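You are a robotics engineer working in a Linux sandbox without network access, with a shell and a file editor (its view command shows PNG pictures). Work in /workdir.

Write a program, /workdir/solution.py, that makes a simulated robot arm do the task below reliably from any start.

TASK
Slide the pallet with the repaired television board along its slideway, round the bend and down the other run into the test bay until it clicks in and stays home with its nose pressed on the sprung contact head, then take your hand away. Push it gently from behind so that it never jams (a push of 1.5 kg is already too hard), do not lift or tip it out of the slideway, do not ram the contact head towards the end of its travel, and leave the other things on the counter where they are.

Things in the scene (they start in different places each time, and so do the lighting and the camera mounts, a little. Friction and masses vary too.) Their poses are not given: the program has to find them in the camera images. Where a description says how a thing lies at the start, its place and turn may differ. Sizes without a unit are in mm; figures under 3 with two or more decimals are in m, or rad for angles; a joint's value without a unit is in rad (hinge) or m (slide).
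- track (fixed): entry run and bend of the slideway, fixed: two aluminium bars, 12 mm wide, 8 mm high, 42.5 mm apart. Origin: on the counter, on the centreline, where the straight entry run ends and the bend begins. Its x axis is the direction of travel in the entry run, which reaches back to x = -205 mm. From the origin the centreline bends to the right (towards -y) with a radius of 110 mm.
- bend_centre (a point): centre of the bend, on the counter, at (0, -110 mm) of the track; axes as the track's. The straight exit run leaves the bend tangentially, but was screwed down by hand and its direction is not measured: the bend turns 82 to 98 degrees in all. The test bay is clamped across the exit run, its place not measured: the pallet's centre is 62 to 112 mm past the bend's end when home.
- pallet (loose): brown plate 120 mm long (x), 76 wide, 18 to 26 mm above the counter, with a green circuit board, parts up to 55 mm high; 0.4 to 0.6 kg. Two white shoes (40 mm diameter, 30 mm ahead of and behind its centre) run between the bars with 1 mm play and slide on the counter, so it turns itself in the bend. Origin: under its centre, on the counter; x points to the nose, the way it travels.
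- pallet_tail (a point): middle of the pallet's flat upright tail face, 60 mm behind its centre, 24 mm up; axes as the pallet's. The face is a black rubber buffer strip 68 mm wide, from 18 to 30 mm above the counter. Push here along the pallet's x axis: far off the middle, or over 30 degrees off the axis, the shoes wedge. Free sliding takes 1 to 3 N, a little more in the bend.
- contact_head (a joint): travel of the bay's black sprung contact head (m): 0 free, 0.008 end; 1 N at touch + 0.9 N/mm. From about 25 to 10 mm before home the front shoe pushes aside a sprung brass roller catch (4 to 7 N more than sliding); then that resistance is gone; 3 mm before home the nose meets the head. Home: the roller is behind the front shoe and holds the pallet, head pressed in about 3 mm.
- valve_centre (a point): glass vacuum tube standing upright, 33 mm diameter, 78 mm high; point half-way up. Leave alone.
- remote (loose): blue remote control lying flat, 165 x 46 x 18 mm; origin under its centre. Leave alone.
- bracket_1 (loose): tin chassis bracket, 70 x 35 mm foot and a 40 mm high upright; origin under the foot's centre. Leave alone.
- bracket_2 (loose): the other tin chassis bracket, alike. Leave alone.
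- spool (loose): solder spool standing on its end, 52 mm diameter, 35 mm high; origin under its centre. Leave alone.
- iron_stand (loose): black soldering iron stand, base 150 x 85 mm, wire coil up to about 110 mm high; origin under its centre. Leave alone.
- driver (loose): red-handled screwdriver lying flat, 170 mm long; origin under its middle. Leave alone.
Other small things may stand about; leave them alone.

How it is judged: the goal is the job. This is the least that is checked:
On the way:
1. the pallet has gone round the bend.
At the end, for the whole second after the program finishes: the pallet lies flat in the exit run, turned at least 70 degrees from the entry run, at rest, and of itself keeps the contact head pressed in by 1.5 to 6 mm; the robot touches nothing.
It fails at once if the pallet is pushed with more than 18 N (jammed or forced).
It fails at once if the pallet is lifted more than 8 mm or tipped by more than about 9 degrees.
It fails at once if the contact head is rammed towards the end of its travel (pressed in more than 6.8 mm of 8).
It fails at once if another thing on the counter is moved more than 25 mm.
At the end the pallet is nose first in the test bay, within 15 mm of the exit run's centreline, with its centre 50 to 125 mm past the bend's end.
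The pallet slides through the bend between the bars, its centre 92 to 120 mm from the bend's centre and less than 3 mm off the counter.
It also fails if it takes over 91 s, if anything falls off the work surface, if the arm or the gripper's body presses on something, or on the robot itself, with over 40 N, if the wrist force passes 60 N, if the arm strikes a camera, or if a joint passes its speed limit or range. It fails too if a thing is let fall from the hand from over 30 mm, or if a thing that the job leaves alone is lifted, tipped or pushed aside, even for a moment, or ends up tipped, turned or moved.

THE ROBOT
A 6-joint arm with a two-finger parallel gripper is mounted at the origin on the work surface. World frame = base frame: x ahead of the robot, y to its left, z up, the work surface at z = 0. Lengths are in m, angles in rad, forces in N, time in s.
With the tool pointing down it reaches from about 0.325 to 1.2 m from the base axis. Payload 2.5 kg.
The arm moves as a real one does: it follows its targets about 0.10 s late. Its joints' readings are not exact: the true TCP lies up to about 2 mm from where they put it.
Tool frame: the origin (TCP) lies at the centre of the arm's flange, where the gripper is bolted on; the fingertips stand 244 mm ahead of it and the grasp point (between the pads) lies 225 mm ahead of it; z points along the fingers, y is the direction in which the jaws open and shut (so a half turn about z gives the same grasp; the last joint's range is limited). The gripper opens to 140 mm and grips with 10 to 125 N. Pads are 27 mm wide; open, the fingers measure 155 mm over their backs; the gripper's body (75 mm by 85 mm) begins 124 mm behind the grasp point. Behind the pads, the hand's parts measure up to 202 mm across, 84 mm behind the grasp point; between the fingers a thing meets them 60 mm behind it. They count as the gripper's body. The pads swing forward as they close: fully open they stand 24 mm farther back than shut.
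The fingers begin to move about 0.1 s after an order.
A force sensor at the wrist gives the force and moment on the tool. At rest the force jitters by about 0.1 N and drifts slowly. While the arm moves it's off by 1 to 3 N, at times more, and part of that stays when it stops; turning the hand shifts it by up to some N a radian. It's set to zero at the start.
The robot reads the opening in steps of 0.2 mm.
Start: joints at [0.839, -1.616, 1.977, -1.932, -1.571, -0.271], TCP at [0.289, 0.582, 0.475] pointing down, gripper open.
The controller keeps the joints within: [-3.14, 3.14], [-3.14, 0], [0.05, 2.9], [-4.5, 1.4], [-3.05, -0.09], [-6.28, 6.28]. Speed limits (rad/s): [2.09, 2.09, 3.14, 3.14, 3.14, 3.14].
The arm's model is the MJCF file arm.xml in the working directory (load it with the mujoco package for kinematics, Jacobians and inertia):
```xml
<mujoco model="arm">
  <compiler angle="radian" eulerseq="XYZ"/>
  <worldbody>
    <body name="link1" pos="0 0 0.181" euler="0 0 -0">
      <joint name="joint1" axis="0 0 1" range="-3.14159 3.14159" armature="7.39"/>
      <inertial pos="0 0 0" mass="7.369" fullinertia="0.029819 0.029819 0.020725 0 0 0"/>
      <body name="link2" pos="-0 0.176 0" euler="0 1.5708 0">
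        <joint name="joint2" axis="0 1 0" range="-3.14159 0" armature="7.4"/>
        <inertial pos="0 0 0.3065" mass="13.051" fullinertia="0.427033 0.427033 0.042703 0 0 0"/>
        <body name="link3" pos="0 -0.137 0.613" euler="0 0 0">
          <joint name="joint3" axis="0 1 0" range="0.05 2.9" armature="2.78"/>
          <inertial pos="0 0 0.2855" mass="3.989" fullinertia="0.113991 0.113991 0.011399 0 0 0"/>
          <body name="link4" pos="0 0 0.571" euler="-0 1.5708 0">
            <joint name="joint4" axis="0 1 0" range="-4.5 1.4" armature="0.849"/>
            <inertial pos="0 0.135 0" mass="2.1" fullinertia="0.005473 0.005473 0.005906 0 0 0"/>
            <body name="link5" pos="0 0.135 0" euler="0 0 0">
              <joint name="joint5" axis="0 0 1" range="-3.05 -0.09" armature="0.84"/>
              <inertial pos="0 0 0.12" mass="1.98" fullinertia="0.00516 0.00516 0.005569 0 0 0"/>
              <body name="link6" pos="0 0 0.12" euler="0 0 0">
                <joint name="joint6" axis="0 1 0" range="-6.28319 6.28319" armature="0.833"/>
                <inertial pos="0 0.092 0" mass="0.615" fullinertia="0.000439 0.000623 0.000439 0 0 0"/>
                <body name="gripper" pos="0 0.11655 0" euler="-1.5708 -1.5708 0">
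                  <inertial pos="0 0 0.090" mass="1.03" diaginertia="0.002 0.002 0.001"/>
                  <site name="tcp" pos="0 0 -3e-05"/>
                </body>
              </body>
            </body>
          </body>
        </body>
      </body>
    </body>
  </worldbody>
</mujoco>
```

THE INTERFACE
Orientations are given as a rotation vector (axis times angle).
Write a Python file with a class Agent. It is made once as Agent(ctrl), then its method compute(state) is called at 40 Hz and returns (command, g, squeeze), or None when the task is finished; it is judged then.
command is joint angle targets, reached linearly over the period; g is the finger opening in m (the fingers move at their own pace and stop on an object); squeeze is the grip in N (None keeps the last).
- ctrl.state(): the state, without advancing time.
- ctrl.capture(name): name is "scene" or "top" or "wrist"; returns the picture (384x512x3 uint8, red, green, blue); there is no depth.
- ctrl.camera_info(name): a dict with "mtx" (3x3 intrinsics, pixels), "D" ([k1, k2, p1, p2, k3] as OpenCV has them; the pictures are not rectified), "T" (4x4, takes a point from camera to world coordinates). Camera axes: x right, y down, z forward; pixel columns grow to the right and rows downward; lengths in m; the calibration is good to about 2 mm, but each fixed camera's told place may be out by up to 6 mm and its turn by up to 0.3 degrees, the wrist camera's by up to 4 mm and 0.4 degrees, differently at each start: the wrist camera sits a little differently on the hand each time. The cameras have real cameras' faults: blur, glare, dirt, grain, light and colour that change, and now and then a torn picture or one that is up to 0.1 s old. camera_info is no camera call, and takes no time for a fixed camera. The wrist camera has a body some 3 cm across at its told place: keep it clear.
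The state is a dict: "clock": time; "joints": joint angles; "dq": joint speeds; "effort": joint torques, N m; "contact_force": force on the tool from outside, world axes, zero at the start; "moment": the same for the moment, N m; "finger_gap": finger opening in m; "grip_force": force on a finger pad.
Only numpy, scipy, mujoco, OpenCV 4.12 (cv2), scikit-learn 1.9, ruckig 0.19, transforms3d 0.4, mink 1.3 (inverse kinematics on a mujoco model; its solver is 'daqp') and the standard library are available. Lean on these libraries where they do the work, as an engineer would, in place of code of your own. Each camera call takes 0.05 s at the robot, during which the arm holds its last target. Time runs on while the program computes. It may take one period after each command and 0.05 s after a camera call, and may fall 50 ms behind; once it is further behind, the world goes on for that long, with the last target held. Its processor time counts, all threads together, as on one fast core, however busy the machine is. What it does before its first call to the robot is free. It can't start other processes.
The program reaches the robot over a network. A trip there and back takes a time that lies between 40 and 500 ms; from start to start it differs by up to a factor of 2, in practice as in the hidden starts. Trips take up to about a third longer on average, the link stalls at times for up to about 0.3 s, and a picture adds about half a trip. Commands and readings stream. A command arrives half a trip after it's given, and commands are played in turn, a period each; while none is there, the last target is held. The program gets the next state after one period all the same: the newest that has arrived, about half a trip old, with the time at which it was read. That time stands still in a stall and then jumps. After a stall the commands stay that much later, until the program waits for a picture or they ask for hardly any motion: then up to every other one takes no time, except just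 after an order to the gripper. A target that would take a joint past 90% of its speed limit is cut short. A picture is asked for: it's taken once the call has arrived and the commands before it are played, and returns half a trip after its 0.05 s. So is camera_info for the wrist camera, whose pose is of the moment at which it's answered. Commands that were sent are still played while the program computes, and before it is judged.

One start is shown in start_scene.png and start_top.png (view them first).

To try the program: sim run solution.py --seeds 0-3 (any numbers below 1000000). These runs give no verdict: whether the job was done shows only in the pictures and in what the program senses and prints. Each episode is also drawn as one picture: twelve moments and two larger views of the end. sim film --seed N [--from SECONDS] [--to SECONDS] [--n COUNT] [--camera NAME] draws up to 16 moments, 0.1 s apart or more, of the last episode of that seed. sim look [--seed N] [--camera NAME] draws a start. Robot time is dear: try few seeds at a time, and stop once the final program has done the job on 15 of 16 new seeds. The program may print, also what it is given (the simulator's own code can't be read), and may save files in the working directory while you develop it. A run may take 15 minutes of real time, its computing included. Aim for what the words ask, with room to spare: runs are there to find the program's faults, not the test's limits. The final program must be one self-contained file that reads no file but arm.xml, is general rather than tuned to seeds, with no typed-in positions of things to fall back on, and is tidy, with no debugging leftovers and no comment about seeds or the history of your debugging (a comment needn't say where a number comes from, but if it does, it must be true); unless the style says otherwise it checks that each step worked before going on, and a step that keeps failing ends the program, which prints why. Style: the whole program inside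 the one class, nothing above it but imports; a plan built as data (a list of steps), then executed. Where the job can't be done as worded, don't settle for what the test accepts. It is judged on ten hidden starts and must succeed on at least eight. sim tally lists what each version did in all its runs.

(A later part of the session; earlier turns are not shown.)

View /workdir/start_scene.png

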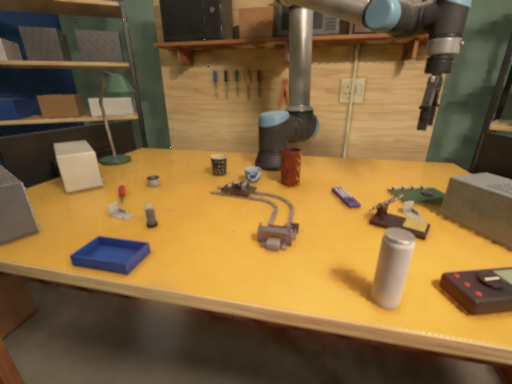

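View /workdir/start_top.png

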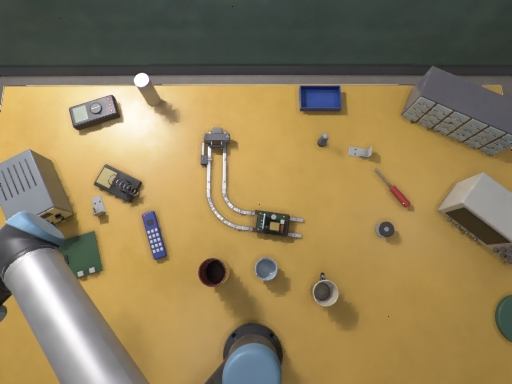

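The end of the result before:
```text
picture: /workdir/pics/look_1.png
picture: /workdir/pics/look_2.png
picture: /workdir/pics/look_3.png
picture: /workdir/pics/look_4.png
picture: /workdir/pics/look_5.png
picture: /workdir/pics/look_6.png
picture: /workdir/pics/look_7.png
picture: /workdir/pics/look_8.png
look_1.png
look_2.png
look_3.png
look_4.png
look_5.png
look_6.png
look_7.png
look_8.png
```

```bash
cd /workdir; python -c "
import cv2,numpy as np
im=[cv2.imread(f'pics/look_{i}.png') for i in range(1,9)]
print([i.shape for i in im])
im=[cv2.resize(i,(512,384)) for i in im]
cv2.imwrite('/tmp/a.png',np.vstack([np.hstack(im[0:3]),np.hstack(im[3:6]),np.hstack(im[6:8]+[im[0]*0])]))"
```

View /tmp/a.png

```text
[(384, 512, 3), (384, 512, 3), (384, 512, 3), (384, 512, 3), (384, 512, 3), (384, 512, 3), (384, 512, 3), (384, 512, 3)]
```

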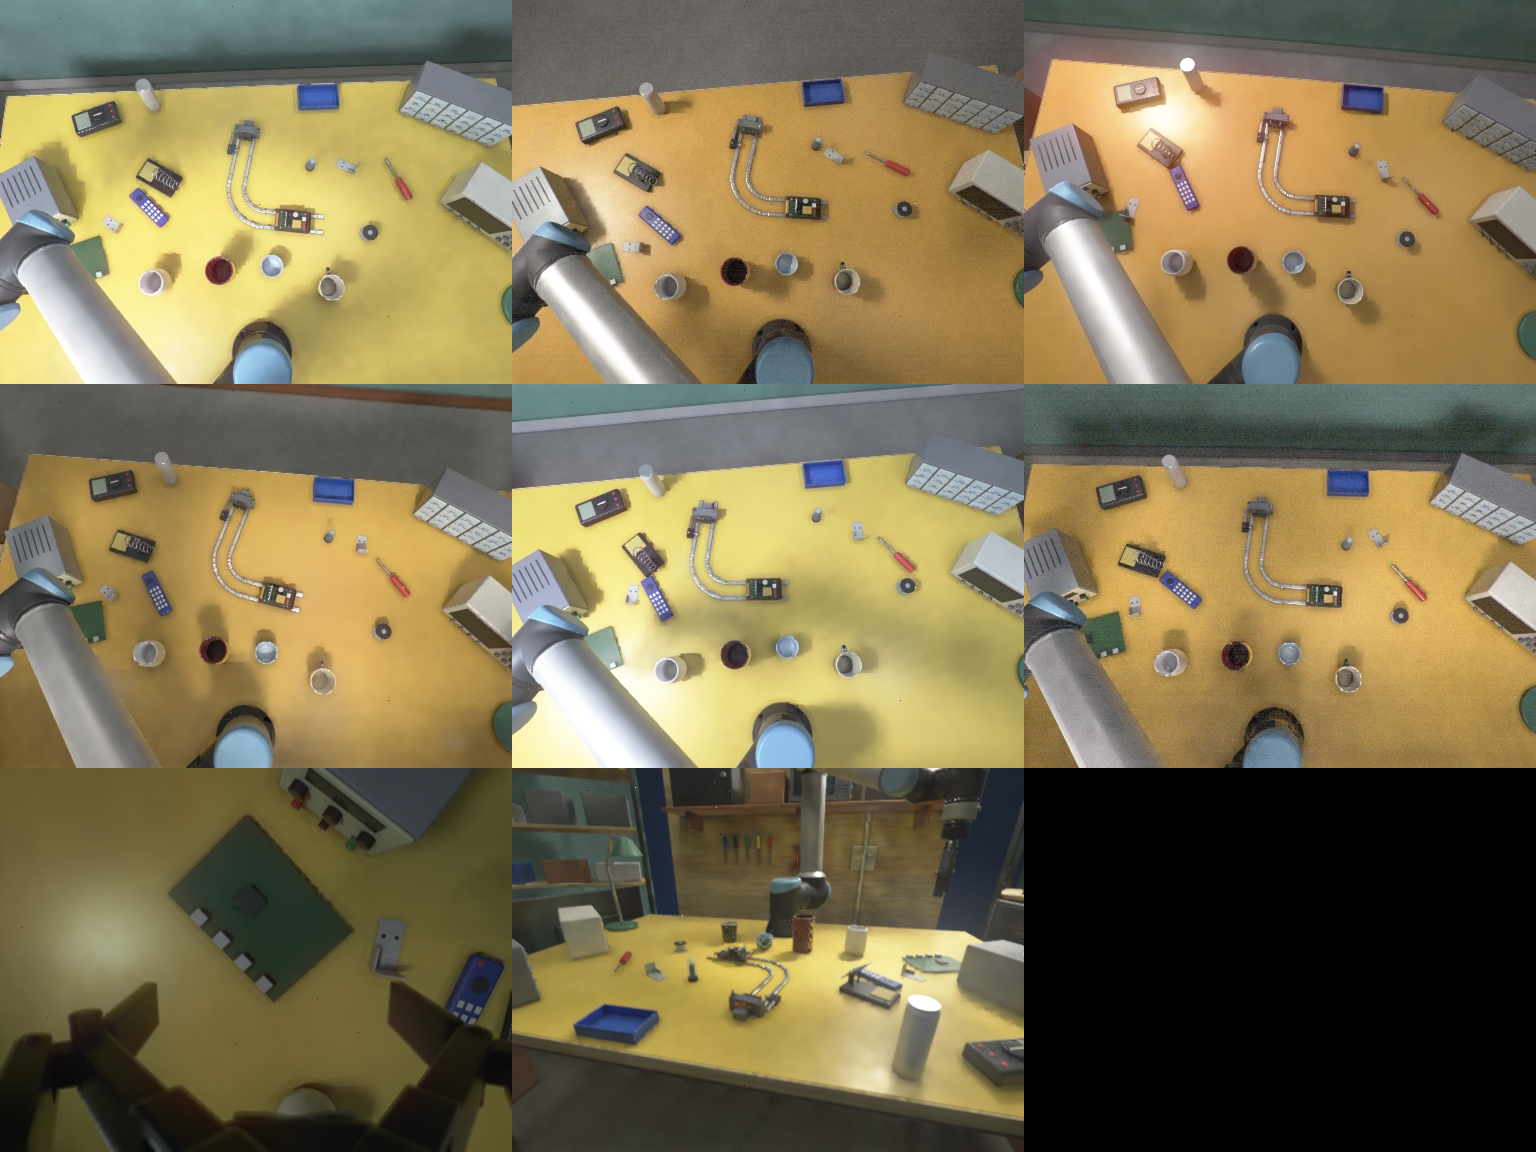

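```bash
cd /workdir; mkdir -p dev data; cat > dev/explore.py <<'E'
import numpy as np, mujoco, mink, pickle, time
from scipy.spatial.transform import Rotation as R
class Agent:
    def __init__(s,ctrl):
        s.c=ctrl; s.m=mujoco.MjModel.from_xml_path('arm.xml'); s.cfg=mink.Configuration(s.m)
        s.task=mink.FrameTask('tcp','site',1.,1.)
        s.log=[]; s.shots=[]; s.g=s.run()
    def fk(s,q):
        s.cfg.update(np.array(q)); return s.cfg.get_transform_frame_to_world('tcp','site').as_matrix()
    def ik(s,p,yaw):
        T=np.eye(4);T[:3,:3]=R.from_euler('xz',[np.pi,yaw]).as_matrix();T[:3,3]=p
        s.task.set_target(mink.SE3.from_matrix(T)); s.cfg.update(s.q)
        for i in range(3): s.cfg.integrate_inplace(mink.solve_ik(s.cfg,[s.task],1.,'daqp',1e-9),1.)
        s.q=s.cfg.q.copy(); return s.q
    def shot(s,n):
        im=s.c.capture(n); inf=s.c.camera_info(n); s.shots.append((n,im,inf,s.c.state(),s.fk(s.c.state()['joints'])))
    def move(s,b,T):
        a=s.pose; b=np.array(b)
        for u in np.linspace(0,1,int(T*40)):
            p=a+(b-a)*(10*u**3-15*u**4+6*u**5); yield s.ik(p[:3],p[3])
        s.pose=b
        for i in range(20): yield s.q
    def run(s):
        s.q=np.array(s.st['joints']); T=s.fk(s.q); print(T)
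        s.pose=np.r_[T[:3,3],np.arctan2(T[1,0],T[0,0])]; print(s.pose)
        s.shot('top');s.shot('top');s.shot('scene');s.shot('wrist')
        C=np.linalg.inv(T)@s.shots[-1][2]['T']; print(C); 
        for n,im,inf,_,_ in s.shots[1:]: print(n,inf)
        base=np.arctan2(-C[1,3],C[0,3]); print(base)
        w=lambda a:s.pose[3]+(a-base-s.pose[3]+np.pi)%(2*np.pi)-np.pi
        yield from s.move([.29,.58,.55,s.pose[3]],.7)
        yield from s.move([.55,-.15,.5,w(np.pi/2)],3); s.shot('wrist'); print(s.q)
        yield from s.move([.55,-.15,.42,w(np.pi/2)],1); s.shot('wrist')
        yield from s.move([.58,0,.5,w(np.pi/4)],1.5); s.shot('wrist')
        yield from s.move([.65,.03,.42,w(0)],1.5); s.shot('wrist'); print(s.q)
        pickle.dump((s.shots,s.log),open(f'data/ex_{time.time():.0f}_{np.random.default_rng().integers(999)}.pkl','wb'))
    def compute(s,st):
        s.st=st; s.log.append(st)
        q=next(s.g,None)
        return None if q is None else (q,0.,40)
E
sim run dev/explore.py --seeds 1-2; ls data
```

```text
seed 1: ran (12.99 s)
  peaks (forces smoothed over 0.04 s; joint_speed as a share of its limit): {'wrist_N': 1.7, 'joint_speed': 0.51}
  printed:
    [[ 4.44666083e-01  8.95696419e-01 -1.60647842e-06  2.89041145e-01]
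     [ 8.95696419e-01 -4.44666083e-01 -4.69167379e-07  5.82219077e-01]
     [-1.13457801e-06 -1.23029415e-06 -1.00000000e+00  4.75098120e-01]
     [ 0.00000000e+00  0.00000000e+00  0.00000000e+00  1.00000000e+00]]
    [0.28904114 0.58221908 0.47509812 1.1099949 ]
    [[-1.01694132e-03 -9.80065241e-01 -1.98673324e-01  6.60801614e-02]
     [ 9.99999323e-01 -8.84349058e-04 -7.56119947e-04 -1.12620217e-02]
     [ 5.65350311e-04 -1.98673959e-01  9.80065477e-01  2.00236368e-02]
     [ 0.00000000e+00  0.00000000e+00  0.00000000e+00  1.00000000e+00]]
    top {'mtx': array([[348.048,   0.   , 253.94 ],
           [  0.   , 347.568, 191.628],
           [  0.   ,   0.   ,   1.   ]]), 'D': array([-0.05533,  0.06123, -0.00026,  0.00124, -0.02078]), 'T': array([[-3.84096445e-02, -9.71903186e-01,  2.32225961e-01,
             2.39362324e-01],
           [-9.99212512e-01,  3.96708540e-02,  7.61465695e-04,
             1.15315714e-02],
           [-9.95267312e-03, -2.32013838e-01, -9.72661567e-01,
             1.19899184e+00],
           [ 0.00000000e+00,  0.00000000e+00,  0.00000000e+00,
             1.00000000e+00]])}
    scene {'mtx': array([[262.36444444,   0.        , 255.5       ],
           [  0.        , 262.36444444, 191.5       ],
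           [  0.        ,   0.        ,   1.        ]]), 'D': array([-0.0058,  0.0002,  0.    ,  0.    ,  0.    ]), 'T': array([[-0.20811155,  0.36360319, -0.90801008,  1.31133645],
           [ 0.97806657,  0.08560063, -0.18989028,  0.19027715],
           [ 0.00868153, -0.92761266, -0.3734426 ,  0.37345073],
           [ 0.        ,  0.        ,  0.        ,  1.        ]])}
    wrist {'mtx': array([[345.672,   0.   , 257.892],
           [  0.   , 345.296, 190.948],
           [  0.   ,   0.   ,   1.   ]]), 'D': array([-5.504e-02,  6.295e-02, -9.800e-04,  9.000e-05, -2.065e-02]), 'T': array([[ 8.95243612e-01, -4.36593561e-01, -8.90221173e-02,
             3.08337367e-01],
           [-4.45576653e-01, -8.77447593e-01, -1.77615224e-01,
             6.46414671e-01],
           [-5.66579450e-04,  1.98675072e-01, -9.80065250e-01,
             4.55074422e-01],
           [ 0.00000000e+00,  0.00000000e+00,  0.00000000e+00,
             1.00000000e+00]])}
    0.16880775218803215
    [-0.57641718 -1.77415821  2.06702391 -1.863666   -1.57079778 -1.97840208]
    [-0.22458126 -1.57513753  2.04292749 -2.03859342 -1.57079266 -0.05576984]
seed 2: ran (13.01 s)
  peaks (forces smoothed over 0.04 s; joint_speed as a share of its limit): {'wrist_N': 1.72, 'joint_speed': 0.51}
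  printed:
    [[ 4.44652969e-01  8.95702929e-01 -8.22862357e-06  2.89017191e-01]
     [ 8.95702928e-01 -4.44652969e-01 -5.16845428e-05  5.82221266e-01]
     [-4.99528783e-05  1.56112832e-05 -9.99999999e-01  4.75083299e-01]
     [ 0.00000000e+00  0.00000000e+00  0.00000000e+00  1.00000000e+00]]
    [0.28901719 0.58222127 0.4750833  1.11000954]
    [[-1.03161563e-03 -9.80075005e-01 -1.98625074e-01  6.60931495e-02]
     [ 9.99999299e-01 -8.95464131e-04 -7.75294336e-04 -1.12402599e-02]
     [ 5.81984971e-04 -1.98625734e-01  9.80075241e-01  2.00082876e-02]
     [ 0.00000000e+00  0.00000000e+00  0.00000000e+00  1.00000000e+00]]
    top {'mtx': array([[348.048,   0.   , 253.94 ],
           [  0.   , 347.568, 191.628],
           [  0.   ,   0.   ,   1.   ]]), 'D': array([-0.05533,  0.06123, -0.00026,  0.00124, -0.02078]), 'T': array([[-0.09530136, -0.96902754,  0.22782292,  0.25079172],
           [-0.99544497,  0.09216462, -0.02439264,  0.02848688],
           [ 0.00263993, -0.22910983, -0.973397  ,  1.20430124],
           [ 0.        ,  0.        ,  0.        ,  1.        ]])}
    scene {'mtx': array([[262.36444444,   0.        , 255.5       ],
           [  0.        , 262.36444444, 191.5       ],
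           [  0.        ,   0.        ,   1.        ]]), 'D': array([-0.0058,  0.0002,  0.    ,  0.    ,  0.    ]), 'T': array([[-0.25316403,  0.38297894, -0.88838905,  1.32785135],
           [ 0.96717191,  0.07925901, -0.2414467 ,  0.21784783],
           [-0.02205616, -0.92035055, -0.39047201,  0.39759456],
           [ 0.        ,  0.        ,  0.        ,  1.        ]])}
    wrist {'mtx': array([[345.672,   0.   , 257.892],
           [  0.   , 345.296, 190.948],
           [  0.   ,   0.   ,   1.   ]]), 'D': array([-5.504e-02,  6.295e-02, -9.800e-04,  9.000e-05, -2.065e-02]), 'T': array([[ 8.95243585e-01, -4.36593697e-01, -8.90217270e-02,
             3.08337608e-01],
           [-4.45576708e-01, -8.77447615e-01, -1.77614978e-01,
             6.46418075e-01],
           [-5.66322166e-04,  1.98674678e-01, -9.80065330e-01,
             4.55071535e-01],
           [ 0.00000000e+00,  0.00000000e+00,  0.00000000e+00,
             1.00000000e+00]])}
    0.16845521959106152
    [-0.57641718 -1.77415821  2.06702391 -1.863666   -1.57079778 -1.97875461]
    [-0.22458126 -1.57513753  2.04292749 -2.03859342 -1.57079266 -0.05612237]
seed 1 drawn, picture: /workdir/pics/film_2_1.png
seed 2 drawn, picture: /workdir/pics/film_2_2.png
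2 run
ex_1799222707_374.pkl
ex_1799222707_719.pkl
```

```bash
cd /workdir; python -c "
import cv2,numpy as np,pickle,glob
rows=[]
for f in sorted(glob.glob('data/ex*')):
    sh,log=pickle.load(open(f,'rb'))
    im=[s[1][...,::-1] for s in sh[4:]]
    rows.append(np.vstack(im))
cv2.imwrite('/tmp/a.png',np.vstack([np.hstack([r[:768],r[768:]]) for r in rows]))"
```

View /tmp/a.png

View /workdir/pics/film_2_1.png

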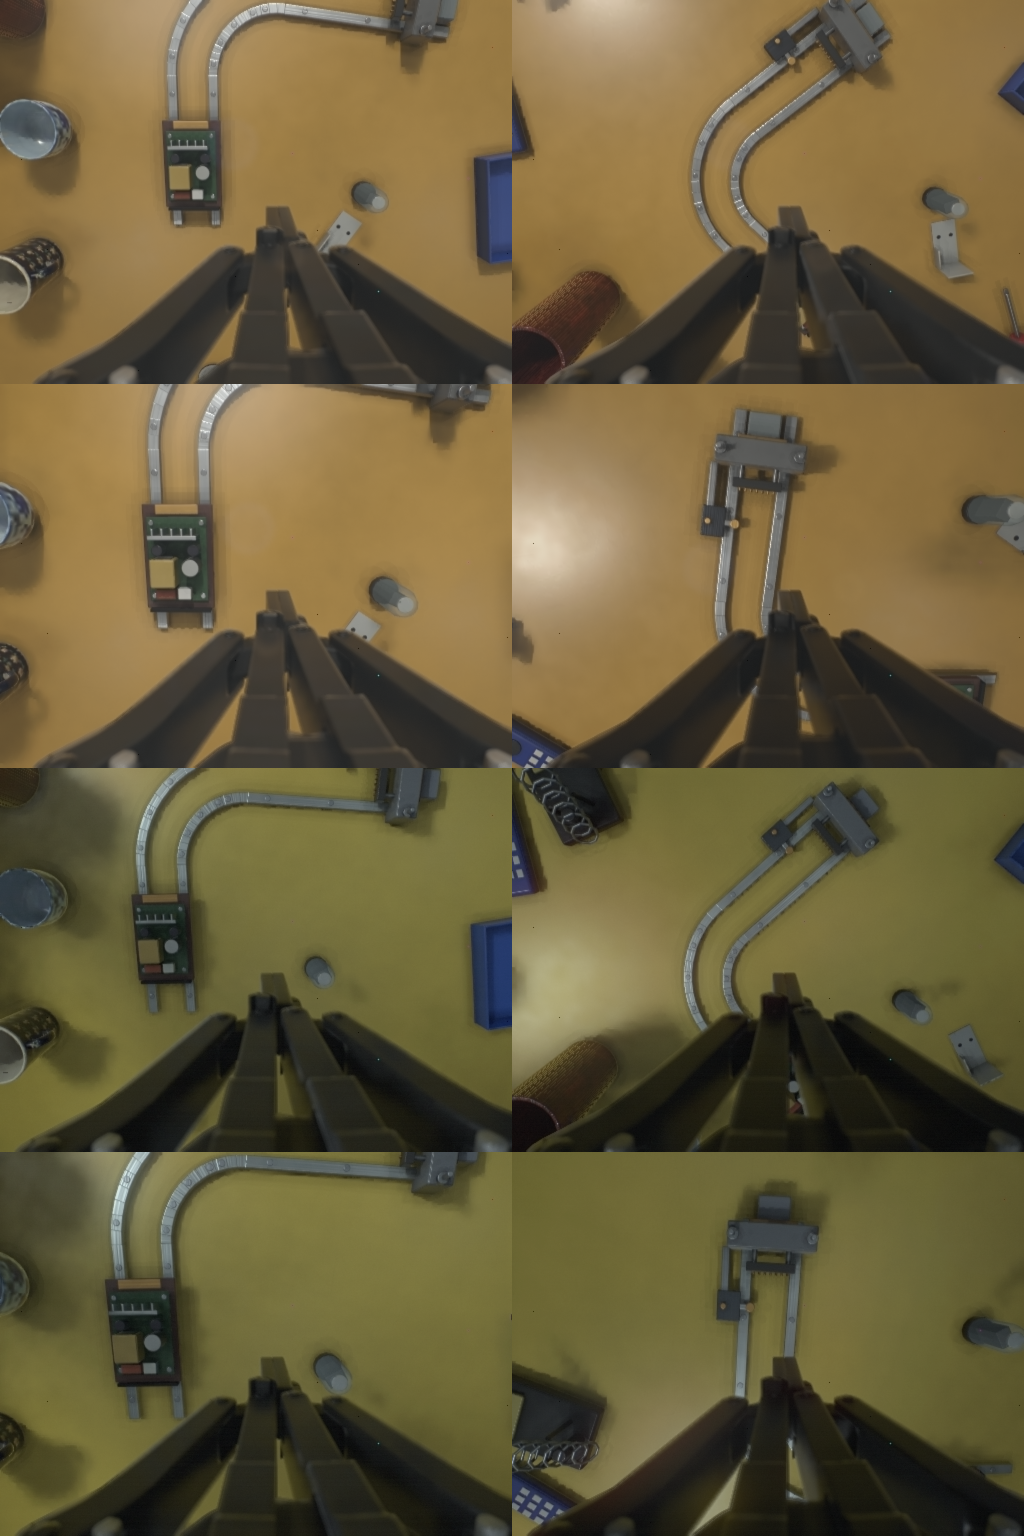

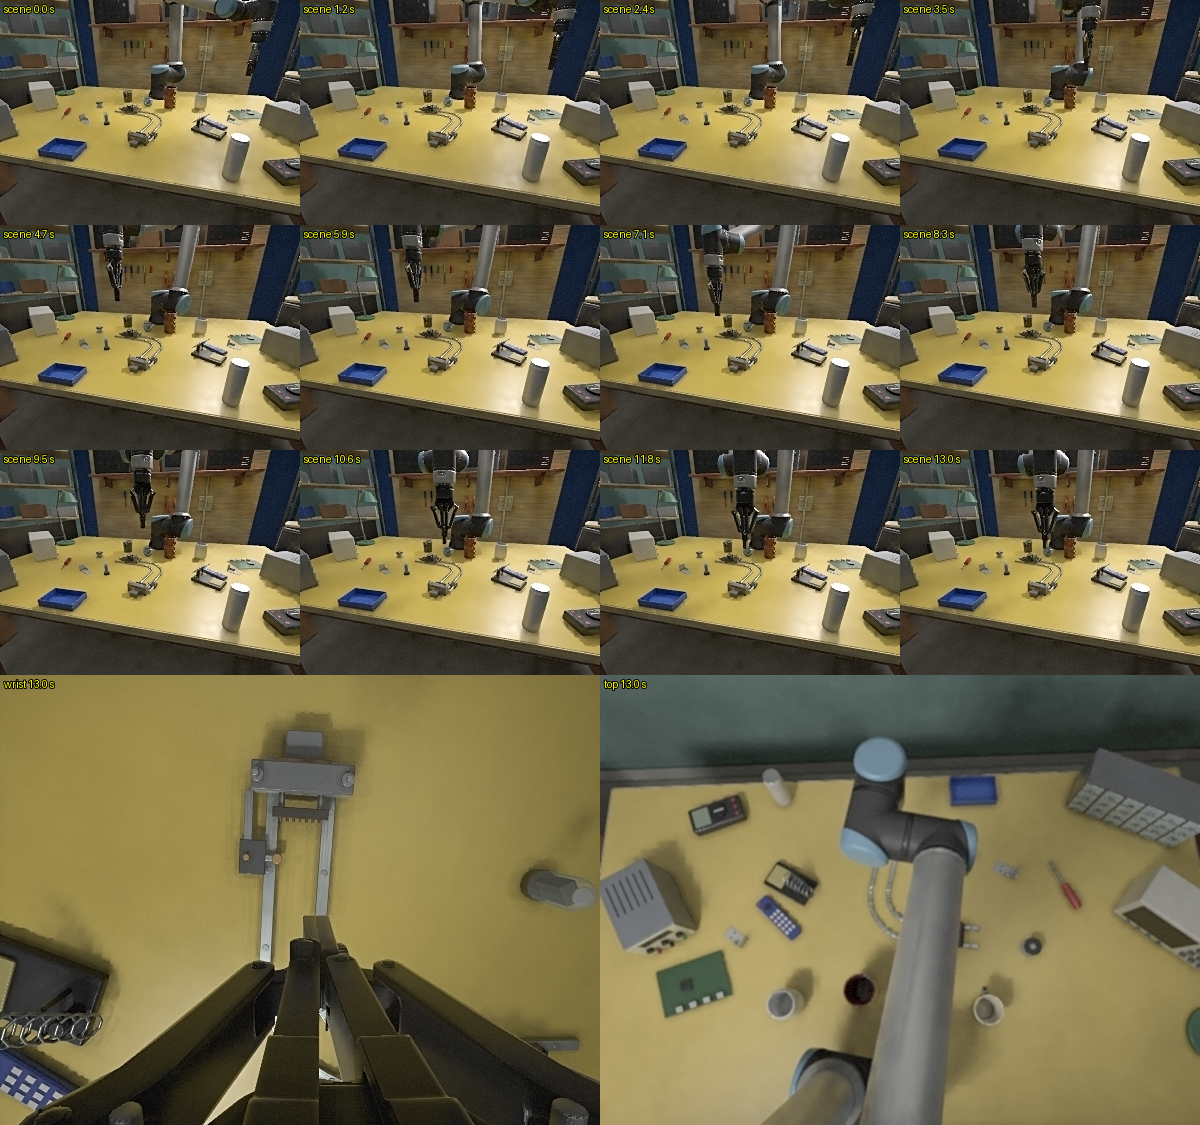

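```bash
cd /workdir; cat > dev/r.py <<'E'
import cv2,numpy as np,pickle,glob
def rect(im,inf,o,yaw,xs,ys,z):
    X,Y=np.meshgrid(xs,ys,indexing='ij');c,s=np.cos(yaw),np.sin(yaw)
    P=np.stack([o[0]+c*X-s*Y,o[1]+s*X+c*Y,X*0+z],-1).reshape(-1,3)
    Ti=np.linalg.inv(inf['T']);P=P@Ti[:3,:3].T+Ti[:3,3]
    uv=cv2.projectPoints(P,np.zeros(3),np.zeros(3),inf['mtx'],inf['D'])[0].reshape(*X.shape,2).astype('f4')
    return cv2.remap(im,uv,None,cv2.INTER_CUBIC)
if __name__=='__main__':
  rows=[]
  for f in sorted(glob.glob('data/ex*')):
    sh,log=pickle.load(open(f,'rb'))
    r=[rect(s[1],s[2],(0,0),0,np.arange(.9,.42,-.001),np.arange(.18,-.24,-.001),.008) for s in [sh[0],sh[4],sh[6],sh[7]]]
    rows.append(np.hstack(r)[...,::-1])
    a=np.hstack(r).astype('f4')+5;b=a[...,2]/a[...,:2].mean(-1)
    rows.append(np.repeat(np.clip(b*200,0,255).astype('u1')[...,None],3,2))
    F=np.array([l['contact_force'] for l in log]);t=np.array([l['clock'] for l in log])
    print(np.c_[t,F][::12].round(2))
  cv2.imwrite('/tmp/a.png',np.vstack(rows))
E
python dev/r.py; python -c "import matplotlib"
```

View /tmp/a.png

```text
[[ 0.000e+00  0.000e+00  0.000e+00  0.000e+00]
 [ 9.200e-01  1.700e-01 -7.000e-01 -1.780e+00]
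 [ 1.220e+00 -1.070e+00 -1.350e+00  8.900e-01]
 [ 1.520e+00  3.600e-01 -1.100e-01 -3.700e-01]
 [ 1.820e+00  1.800e-01 -1.500e-01 -2.400e-01]
 [ 2.120e+00 -3.000e-02  2.600e-01 -4.800e-01]
 [ 2.420e+00 -1.290e+00  1.420e+00  2.700e-01]
 [ 2.720e+00 -8.800e-01  1.940e+00 -1.820e+00]
 [ 3.020e+00  2.600e-01 -1.000e-01  0.000e+00]
 [ 3.320e+00  1.500e+00 -1.810e+00 -2.100e-01]
 [ 3.620e+00 -1.800e+00 -2.430e+00  2.800e-01]
 [ 3.920e+00  6.300e-01  1.120e+00  9.300e-01]
 [ 4.220e+00  3.000e-01 -4.000e-01  1.100e-01]
 [ 4.520e+00 -1.170e+00 -2.600e-01  1.540e+00]
 [ 4.820e+00  7.200e-01  2.500e-01 -2.800e-01]
 [ 5.120e+00  1.500e-01 -7.000e-02 -7.000e-02]
 [ 5.630e+00  1.300e-01 -1.000e-02 -0.000e+00]
 [ 5.930e+00 -5.700e-01 -1.370e+00  1.000e-02]
 [ 6.230e+00 -1.600e-01 -2.700e-01  1.000e-02]
 [ 6.530e+00  1.220e+00 -6.100e-01 -8.500e-01]
 [ 6.830e+00  3.000e-02  1.000e-02  5.000e-02]
 [ 7.350e+00  2.000e-02  1.000e-02  1.000e-02]
 [ 7.650e+00 -2.100e-01 -1.250e+00 -9.000e-02]
 [ 7.950e+00 -1.550e+00 -1.330e+00 -6.800e-01]
 [ 8.250e+00  4.900e-01  5.600e-01 -2.500e-01]
 [ 8.550e+00  1.370e+00  1.090e+00 -3.700e-01]
 [ 8.850e+00 -5.000e-02 -2.700e-01  2.300e-01]
 [ 9.150e+00  2.100e-01 -4.200e-01 -1.700e-01]
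 [ 9.660e+00  2.900e-01 -4.700e-01  5.000e-02]
 [ 9.960e+00 -4.300e-01 -1.550e+00  6.400e-01]
 [ 1.026e+01 -1.900e-01 -1.730e+00  1.330e+00]
 [ 1.056e+01  2.800e-01 -3.700e-01 -1.010e+00]
 [ 1.086e+01 -3.400e-01 -8.900e-01  4.600e-01]
 [ 1.116e+01 -2.500e-01 -3.200e-01  1.000e-01]
 [ 1.146e+01 -2.500e-01 -3.700e-01  8.000e-02]]
[[ 0.000e+00  0.000e+00  0.000e+00  0.000e+00]
 [ 9.200e-01 -5.300e-01  4.100e-01 -2.160e+00]
 [ 1.220e+00 -1.100e-01  3.800e-01  3.300e-01]
 [ 1.520e+00  0.000e+00 -3.000e-02  1.000e-01]
 [ 1.820e+00  1.000e-01  7.000e-02 -9.000e-02]
 [ 2.120e+00 -1.600e-01  5.200e-01 -2.200e-01]
 [ 2.420e+00 -1.500e-01  8.000e-02  6.700e-01]
 [ 2.720e+00  2.300e-01 -6.500e-01  1.060e+00]
 [ 3.020e+00 -2.200e-01  2.400e-01 -1.020e+00]
 [ 3.320e+00 -5.900e-01  3.000e-01 -1.580e+00]
 [ 3.620e+00  8.900e-01 -6.400e-01 -2.460e+00]
 [ 3.920e+00 -2.430e+00  4.900e-01 -2.880e+00]
 [ 4.220e+00  1.000e+00 -1.280e+00  1.000e-02]
 [ 4.520e+00  1.350e+00 -3.000e-02  5.600e-01]
 [ 4.820e+00  3.000e-01  1.500e-01 -9.000e-02]
 [ 5.120e+00  2.900e-01  2.700e-01  1.700e-01]
 [ 5.620e+00  2.600e-01  3.200e-01  1.700e-01]
 [ 5.920e+00 -5.000e-01  8.400e-01  5.000e-02]
 [ 6.220e+00 -2.900e-01  1.620e+00  6.400e-01]
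 [ 6.520e+00  5.700e-01 -5.000e-02 -6.300e-01]
 [ 6.820e+00  3.200e-01  3.800e-01  1.400e-01]
 [ 7.330e+00  3.700e-01  4.100e-01  8.000e-02]
 [ 7.630e+00 -5.800e-01 -6.700e-01 -4.600e-01]
 [ 7.930e+00 -3.600e-01 -1.650e+00  8.200e-01]
 [ 8.230e+00 -8.700e-01  1.060e+00 -1.160e+00]
 [ 8.530e+00 -9.500e-01  8.700e-01  1.000e-02]
 [ 8.830e+00 -7.000e-02 -4.000e-02  1.600e-01]
 [ 9.130e+00 -3.800e-01 -2.000e-02 -2.000e-02]
 [ 9.650e+00 -3.500e-01 -2.100e-01  9.000e-02]
 [ 9.950e+00 -7.100e-01 -2.700e-01 -2.900e-01]
 [ 1.025e+01  9.000e-02 -5.000e-02  1.700e+00]
 [ 1.055e+01 -6.800e-01 -1.620e+00 -1.240e+00]
 [ 1.085e+01 -1.290e+00  1.310e+00  5.600e-01]
 [ 1.115e+01 -6.400e-01  2.000e-01 -2.200e-01]
 [ 1.145e+01 -6.500e-01  1.200e-01 -1.100e-01]]
Traceback (most recent call last):
  File "<string>", line 1, in <module>
    import matplotlib
ModuleNotFoundError: No module named 'matplotlib'
```

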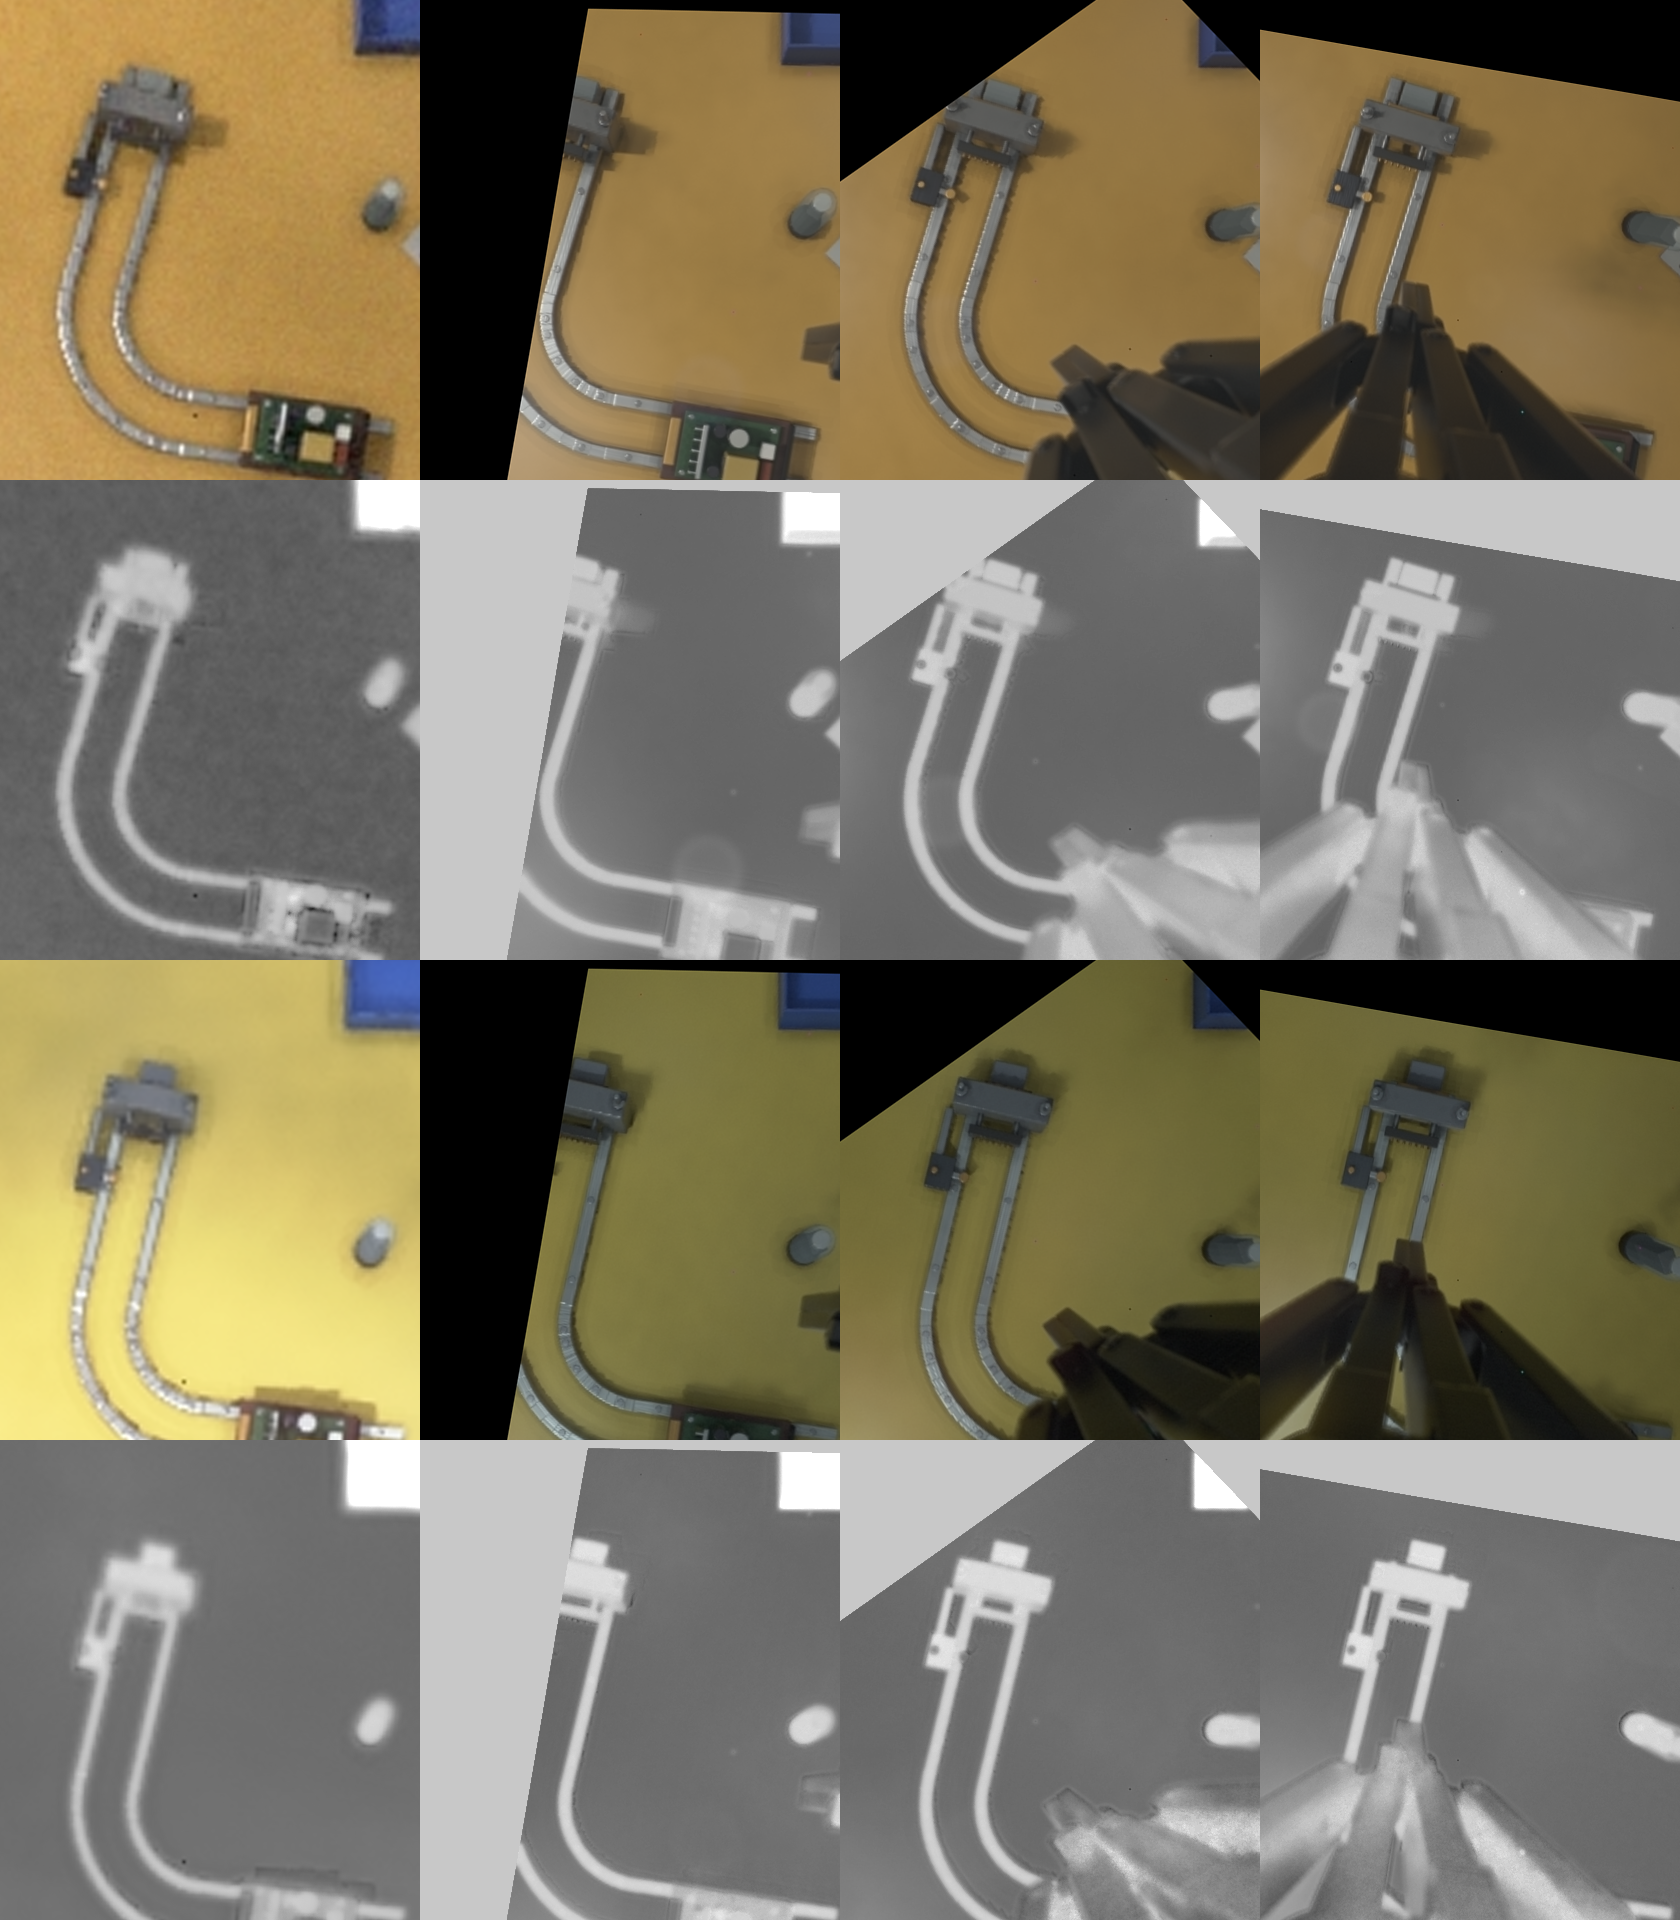

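```bash
cd /workdir; cat > solution.py <<'E'
import cv2
import mink
import mujoco
import numpy as np
import ruckig
from scipy.ndimage import gaussian_filter1d
from scipy.optimize import brentq, least_squares
from scipy.spatial.transform import Rotation


class Agent:
    DT = 0.025
    RADIUS = 0.110
    RAIL_OFFSET = 0.02725
    RAIL_MID_Z = 0.004
    ENTRY_LENGTH = 0.205
    HALF_LENGTH = 0.060
    HALF_WIDTH = 0.038
    SHOE = 0.030
    PLATE_Z = 0.026
    FINGER_LENGTH = 0.244
    PAD_HALF = 0.0135
    PUSH_Z = 0.244 + 0.015
    TRAVEL_Z = 0.50

    def __init__(self, ctrl):
        self.ctrl = ctrl
        self.arm = mink.Configuration(mujoco.MjModel.from_xml_path("arm.xml"))
        self.ik_task = mink.FrameTask("tcp", "site", 1.0, 1.0)
        self.state = None
        self.views = []
        self.mount_error = np.zeros(6)
        self.plan = [
            ("find", self.find_track, 3),
            ("survey", self.survey, 2),
            ("behind", self.get_behind, 1),
            ("bend", self.push_round_bend, 1),
            ("home", self.push_home, 1),
        ]
        self.commands = self.execute()

    def compute(self, state):
        self.state = state
        q = next(self.commands, None)
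        return None if q is None else (q, 0.0, 60.0)

    def execute(self):
        self.q = np.array(self.state["joints"])
        self.pose = self.hand_pose(self.q)
        for name, step, tries in self.plan:
            for _ in range(tries):
                try:
                    yield from step()
                    print(name, self.state["clock"])
                    break
                except RuntimeError as why:
                    print(f"{name}: {why}")
            else:
                return

    def find_track(self):
        yield from self.move([*self.pose[:2], max(self.pose[2], self.TRAVEL_Z), self.pose[3]])
        view = self.photograph("top")
        self.track = self.match_track(view)
        self.fit_track([view], False)

    def survey(self):
        views = []
        end = self.RADIUS * self.track[3]
        for s, back, z in ((end, 0.0, 0.45), (end / 2, 0.09, 0.56), (-0.19, 0.0, 0.50)):
            p, heading = self.centreline(s)
            yield from self.move([*(p - back * self.unit(heading)), z, heading])
            yield from self.settle()
            views.append(self.photograph("wrist"))
        self.fit_track(views, True)
        self.s = self.find_pallet(views[-1])
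        self.head = self.find_head(views[0])
        print("pallet", self.s, "head past bend", self.head - self.RADIUS * self.track[3])

    def get_behind(self):
        self.s -= 0.015
        pose = self.push_pose(self.s)
        yield from self.move([*pose[:2], self.pose[2], pose[3]])
        yield from self.move(pose + [0, 0, 0.05, 0])
        yield from self.settle()
        self.zero = self.force()
        yield from self.move(pose, 0.04)
        yield from self.settle()
        self.zero = yield from self.rest_force()
        self.photograph("wrist")

    def push_round_bend(self):
        yield from self.slide(self.s + 0.02, 0.01, 10)
        yield from self.slide(self.head - self.HALF_LENGTH - 0.032, 0.025, 10)
        yield from self.settle()
        self.photograph("wrist")

    def push_home(self):
        yield from self.slide(self.head - self.HALF_LENGTH - 0.004, 0.004, 14)
        for i in range(12):
            yield from self.settle()
            f = (yield from self.rest_force()) - self.zero
            f = -f[:2] @ self.unit(self.pose[3])
            self.photograph("wrist")
            print(round(1000*(self.s + self.HALF_LENGTH - self.head), 1), f)
            if f > 4.5 and i > 1: break
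            yield from self.slide(self.s + 0.001, 0.004, 14)
        yield from self.slide(self.s - 0.012, 0.01, 14)
        yield from self.settle()
        self.photograph("wrist")
        yield from self.move(self.pose + [0, 0, 0.12, 0])
        yield from self.settle()
        self.photograph("wrist")

    # geometry
    @staticmethod
    def unit(angle):
        return np.stack([np.cos(angle), np.sin(angle)], -1)

    def centreline(self, s, track=None):
        x, y, yaw, bend = self.track if track is None else track
        turn = np.clip(s / self.RADIUS, 0.0, bend)
        centre = np.array([x, y]) + self.RADIUS * self.unit(yaw - np.pi / 2)
        heading = yaw - turn
        straight = np.asarray(s - self.RADIUS * turn)[..., None]
        return centre + self.RADIUS * self.unit(heading + np.pi / 2) + straight * self.unit(heading), heading

    def beside(self, s, left, track=None):
        p, heading = self.centreline(s, track)
        return p + np.asarray(left)[..., None] * self.unit(heading + np.pi / 2)

    def push_pose(self, s):
        def chord(half):
            return self.centreline(s + half)[0] - self.centreline(s - half)[0]
        half = brentq(lambda h: np.linalg.norm(chord(h)) - 2 * self.SHOE, 0.9 * self.SHOE, 1.1 * self.SHOE, xtol=1e-7)
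        axis = chord(half) / (2 * self.SHOE)
        rear = self.centreline(s - half)[0]
        p = rear - (self.HALF_LENGTH - self.SHOE + self.PAD_HALF) * axis
        return np.array([*p, self.PUSH_Z, np.arctan2(axis[1], axis[0])])

    # motion
    def hand_pose(self, q):
        self.arm.update(np.array(q))
        T = self.arm.get_transform_frame_to_world("tcp", "site").as_matrix()
        return np.array([*T[:3, 3], np.arctan2(T[1, 0], T[0, 0])])

    def command(self, pose):
        T = np.eye(4)
        T[:3, :3] = Rotation.from_euler("xz", [np.pi, pose[3]]).as_matrix()
        T[:3, 3] = pose[:3]
        self.ik_task.set_target(mink.SE3.from_matrix(T))
        self.arm.update(self.q)
        for _ in range(2):
            self.arm.integrate_inplace(mink.solve_ik(self.arm, [self.ik_task], 1.0, "daqp", 1e-9), 1.0)
        self.q, self.pose = self.arm.q.copy(), np.array(pose)
        return self.q

    def profile(self, start, goal, speed):
        request = ruckig.InputParameter(len(speed))
        request.current_position, request.target_position = list(start), list(goal)
        request.max_velocity = list(speed)
        request.max_acceleration = [2.5 * v for v in speed]
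        request.max_jerk = [15 * v for v in speed]
        request.synchronization = ruckig.Synchronization.Phase
        path = ruckig.Trajectory(len(speed))
        ruckig.Ruckig(len(speed)).calculate(request, path)
        for t in np.arange(self.DT, path.duration + self.DT, self.DT):
            yield np.array(path.at_time(min(t, path.duration))[0])

    def move(self, goal, speed=0.3):
        goal = np.array(goal)
        goal[3] = self.pose[3] + (goal[3] - self.pose[3] + np.pi) % (2 * np.pi) - np.pi
        for pose in self.profile(self.pose, goal, [speed, speed, speed, 1.0]):
            yield self.command(pose)

    def slide(self, goal, speed, limit):
        for (self.s,) in self.profile([self.s], [goal], [speed]):
            yield self.command(self.push_pose(self.s))
            if np.linalg.norm(self.force() - self.zero) > limit:
                raise RuntimeError("force")

    def settle(self):
        for _ in range(8):
            yield self.q
        for _ in range(120):
            if np.abs(self.state["joints"] - self.q).max() < 1e-3 and np.abs(self.state["dq"]).max() < 0.01:
                return
            yield self.q
        raise RuntimeError("the arm does not reach its target")

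    def force(self):
        return np.array(self.state["contact_force"])

    def rest_force(self):
        readings = []
        for _ in range(10):
            yield self.q
            readings.append(self.force())
        return np.mean(readings[4:], 0)

    # vision
    def photograph(self, camera):
        picture = self.ctrl.capture(camera).astype(np.float32)
        info = self.ctrl.camera_info(camera)
        red, green, blue = cv2.split(picture + 5)
        return dict(camera=camera, K=np.array(info["mtx"]), D=np.array(info["D"]), T=np.array(info["T"]),
                    grey=np.minimum(2 * blue / (red + green), 1.1), light=(red + green) / 2)

    def camera_pose(self, view, error=None):
        error = self.mount_error if error is None else error
        if view["camera"] != "wrist":
            return view["T"]
        shift = np.eye(4)
        shift[:3, :3], shift[:3, 3] = Rotation.from_rotvec(error[3:]).as_matrix(), error[:3]
        return view["T"] @ shift

    def project(self, view, xy, z):
        T = self.camera_pose(view)
        points = (np.c_[xy.reshape(-1, 2), np.full(xy.size // 2, z)] - T[:3, 3]) @ T[:3, :3]
        pixels = cv2.projectPoints(points, np.zeros(3), np.zeros(3), view["K"], view["D"])[0]
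        return pixels.reshape(xy.shape).astype(np.float32)

    def sample(self, view, channel, xy, z):
        return cv2.remap(view[channel], self.project(view, xy, z), None, cv2.INTER_LINEAR, borderValue=np.nan)

    def match_track(self, view):
        cell, reach = 0.005, 44
        xy = np.stack(np.meshgrid(np.arange(0.0, 1.3, cell), np.arange(-1.0, 1.0, cell)), -1)
        grey = self.sample(view, "grey", xy, self.RAIL_MID_Z)
        ridges = np.clip(np.nan_to_num(grey - cv2.GaussianBlur(grey, (0, 0), 2.5)), -0.1, 0.1)
        s = np.arange(-0.08, self.RADIUS * np.pi / 2 + 0.08, cell / 2)
        best = (-1.0, None)
        for yaw in np.radians(np.arange(-180, 180, 4)):
            template = np.zeros((2 * reach + 1,) * 2, np.float32)
            origin = -self.centreline(s.mean(), (0, 0, yaw, np.pi / 2))[0]
            for side in (-1, 1):
                rail = self.beside(s, side * self.RAIL_OFFSET, (*origin, yaw, np.pi / 2)) / cell + reach
                cv2.polylines(template, [np.int32(rail * 16)], False, 1.0, 2, shift=4)
            template -= cv2.GaussianBlur(template, (0, 0), 2.5)
            _, score, _, (col, row) = cv2.minMaxLoc(cv2.matchTemplate(ridges, template, cv2.TM_CCORR))
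            if score > best[0]:
                best = (score, np.array([*(xy[row + reach, col + reach] + origin), yaw, np.pi / 2]))
        print("match", best)
        return best[1]

    def rail_marks(self, view):
        step = 0.0005
        s = np.arange(-self.ENTRY_LENGTH + 0.005, self.RADIUS * self.track[3] + 0.12, 0.004)
        s, side = np.tile(s, 2), np.repeat([-1, 1], len(s))
        across = np.arange(-0.027, 0.0271, step)
        xy = self.beside(s[:, None], side[:, None] * self.RAIL_OFFSET + across)
        grey = gaussian_filter1d(self.sample(view, "grey", xy, self.RAIL_MID_Z), 0.003 / step, axis=1)
        flank = round(0.013 / step)
        middle, left, right = grey[:, flank:-flank], grey[:, :-2 * flank], grey[:, 2 * flank:]
        ridge = np.nan_to_num(middle - (left + right) / 2)
        rows, peak = np.arange(len(s)), ridge.argmax(1)
        clean = (ridge[rows, peak] > 0.08) & (np.abs(left - right)[rows, peak] < 0.4 * ridge[rows, peak])
        clean &= (peak > 0) & (peak < ridge.shape[1] - 1) & np.isfinite(grey).all(1)
        pixels = self.project(view, xy[rows, peak + flank], self.RAIL_MID_Z)
        rays = cv2.undistortPoints(pixels[:, None], view["K"], view["D"])[:, 0]
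        return np.c_[rays, np.ones(len(s))][clean], s[clean], side[clean]

    def fit_track(self, views, wrist):
        prior = np.array([0.0025] * 3 + [0.004] * 3)

        def misfit(params, marks):
            errors = []
            for view, (rays, s, side) in zip(views, marks):
                T = self.camera_pose(view, params[4:])
                rays = rays @ T[:3, :3].T
                seen = T[:2, 3] + rays[:, :2] * (self.RAIL_MID_Z - T[2, 3]) / rays[:, 2:]
                p, heading = self.centreline(s, params[:4])
                errors.append(np.sum((seen - p) * self.unit(heading + np.pi / 2), 1) - side * self.RAIL_OFFSET)
            return np.concatenate([*errors, 0.001 * params[4:] / prior])

        for _ in range(3):
            marks = [self.rail_marks(view) for view in views]
            fit = least_squares(misfit, np.r_[self.track, self.mount_error], args=(marks,), loss="soft_l1", f_scale=0.001, x_scale=0.01)
            self.track, self.mount_error = fit.x[:4], fit.x[4:]
        print("track", self.track[:2].round(4), np.degrees(self.track[2:]).round(2), (self.mount_error*1000).round(1), [len(m[1]) for m in marks], np.percentile(np.abs(fit.fun), [50, 90]).round(5))

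    def find_pallet(self, view):
        step = 0.001
        s = np.arange(-self.ENTRY_LENGTH - 0.03, 0.03, step)
        xy = self.beside(s[:, None], np.r_[np.arange(-0.036, -0.029, step), np.arange(0.030, 0.037, step)])
        light = np.log(self.sample(view, "light", xy, self.PLATE_Z)).mean(1)
        rise = np.nan_to_num(gaussian_filter1d(light, 1.5, order=1))
        n = round(2 * self.HALF_LENGTH / step)
        score = rise[n:] - rise[:-n]
        print("pallet score", score.max())
        return s[score.argmax()] + self.HALF_LENGTH

    def find_head(self, view):
        step = 0.0005
        s = self.RADIUS * self.track[3] + np.arange(0.100, 0.190, step)
        xy = self.beside(s[:, None], np.arange(-0.012, 0.0121, step))
        grey = self.sample(view, "grey", xy, 0.024).mean(1)
        level = (np.nanmedian(grey[:20]) + np.nanmax(grey)) / 2
        return s[np.argmax(grey > level)]
E
cat > dev/hook.py <<'E'

import pickle, time
_Base = Agent
class _Ctrl:
    def __init__(s,c,a): s.c=c; s.a=a
    def capture(s,n):
        im=s.c.capture(n); s.a.shots.append(dict(n=n,im=im,s=getattr(s.a,'s',None),t=s.a.state['clock'],pose=s.a.pose.copy())); return im
    def camera_info(s,n):
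        i=s.c.camera_info(n); s.a.shots[-1]['info']=i; return i
    def state(s): return s.c.state()
class Agent(_Base):
    def __init__(s,c):
        s.shots=[]; s.log=[]; super().__init__(_Ctrl(c,s))
    def compute(s,st):
        r=super().compute(st)
        s.log.append((st,getattr(s,'s',np.nan),s.pose.copy()))
        if r is None:
            name='data/run_%04d_%04d.pkl'%(s.track[0]*1000,abs(s.track[1])*1000); print(name)
            pickle.dump(dict(shots=s.shots,log=s.log,**{k:getattr(s,k,None) for k in ('track','mount_error','head','zero')}),open(name,'wb'))
        return r
E
cat > dev/off.py <<'E'
import sys,pickle,glob,time,numpy as np
sys.path.insert(0,'.')
from solution import Agent
class C:
    def capture(s,n): return s.sh[1]
    def camera_info(s,n): return s.sh[2]
for f in sorted(glob.glob('data/ex*')):
    sh,log=pickle.load(open(f,'rb')); c=C(); a=Agent(c)
    def v(i): c.sh=sh[i]; return a.photograph(sh[i][0])
    t=time.process_time(); a.track=a.match_track(v(0)); print(time.process_time()-t); a.fit_track([v(0)],False)
    a.fit_track([v(4),v(6),v(7)],True); print(time.process_time()-t)
    print(a.find_pallet(v(4)),a.find_pallet(v(5)),a.find_pallet(v(0)),a.find_head(v(7))-.11*a.track[3],a.find_head(v(6))-.11*a.track[3])
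    t=time.process_time(); a.q=np.array(log[-1]['joints'])
    for i in range(100): a.command(a.push_pose(i*.001))
    print((time.process_time()-t)*10,'ms')
E
python dev/off.py
```

```text
match (30.298561096191406, array([0.48545082, 0.01104652, 1.25663706, 1.57079633]))
0.33983985100000025
track [ 0.4795 -0.0038] [80.66 97.18] [0. 0. 0. 0. 0. 0.] [206] [0.00045 0.00098]
track [ 0.4736 -0.0053] [79.93 96.92] [-1.6 -1.4  4.1  8.   0.  -1.3] [92, 159, 64] [5.0e-05 9.8e-04]
0.6786214849999999
pallet score 0.15245396
pallet score 0.1647838
pallet score 0.122452065
-0.11699999999999994 -0.11799999999999994 -0.11699999999999994 0.13250000000000003 0.13200000000000003
1.3312376100000023 ms
match (29.531578063964844, array([ 0.43004487, -0.00760285,  1.32645023,  1.57079633]))
0.315789777
track [ 0.4266 -0.0189] [82.18 95.18] [0. 0. 0. 0. 0. 0.] [203] [0.00012 0.00055]
track [ 0.4321 -0.0306] [82.01 95.03] [ 3.  -0.8  5.1  4.3  3.1 -5.7] [143, 143, 64] [6.00e-05 1.03e-03]
0.6201995030000003
pallet score 0.2632531
pallet score 0.28279427
pallet score 0.10721823
-0.09499999999999992 -0.09499999999999992 -0.08499999999999991 0.15850000000000006 0.15900000000000006
1.3102365199999966 ms
```

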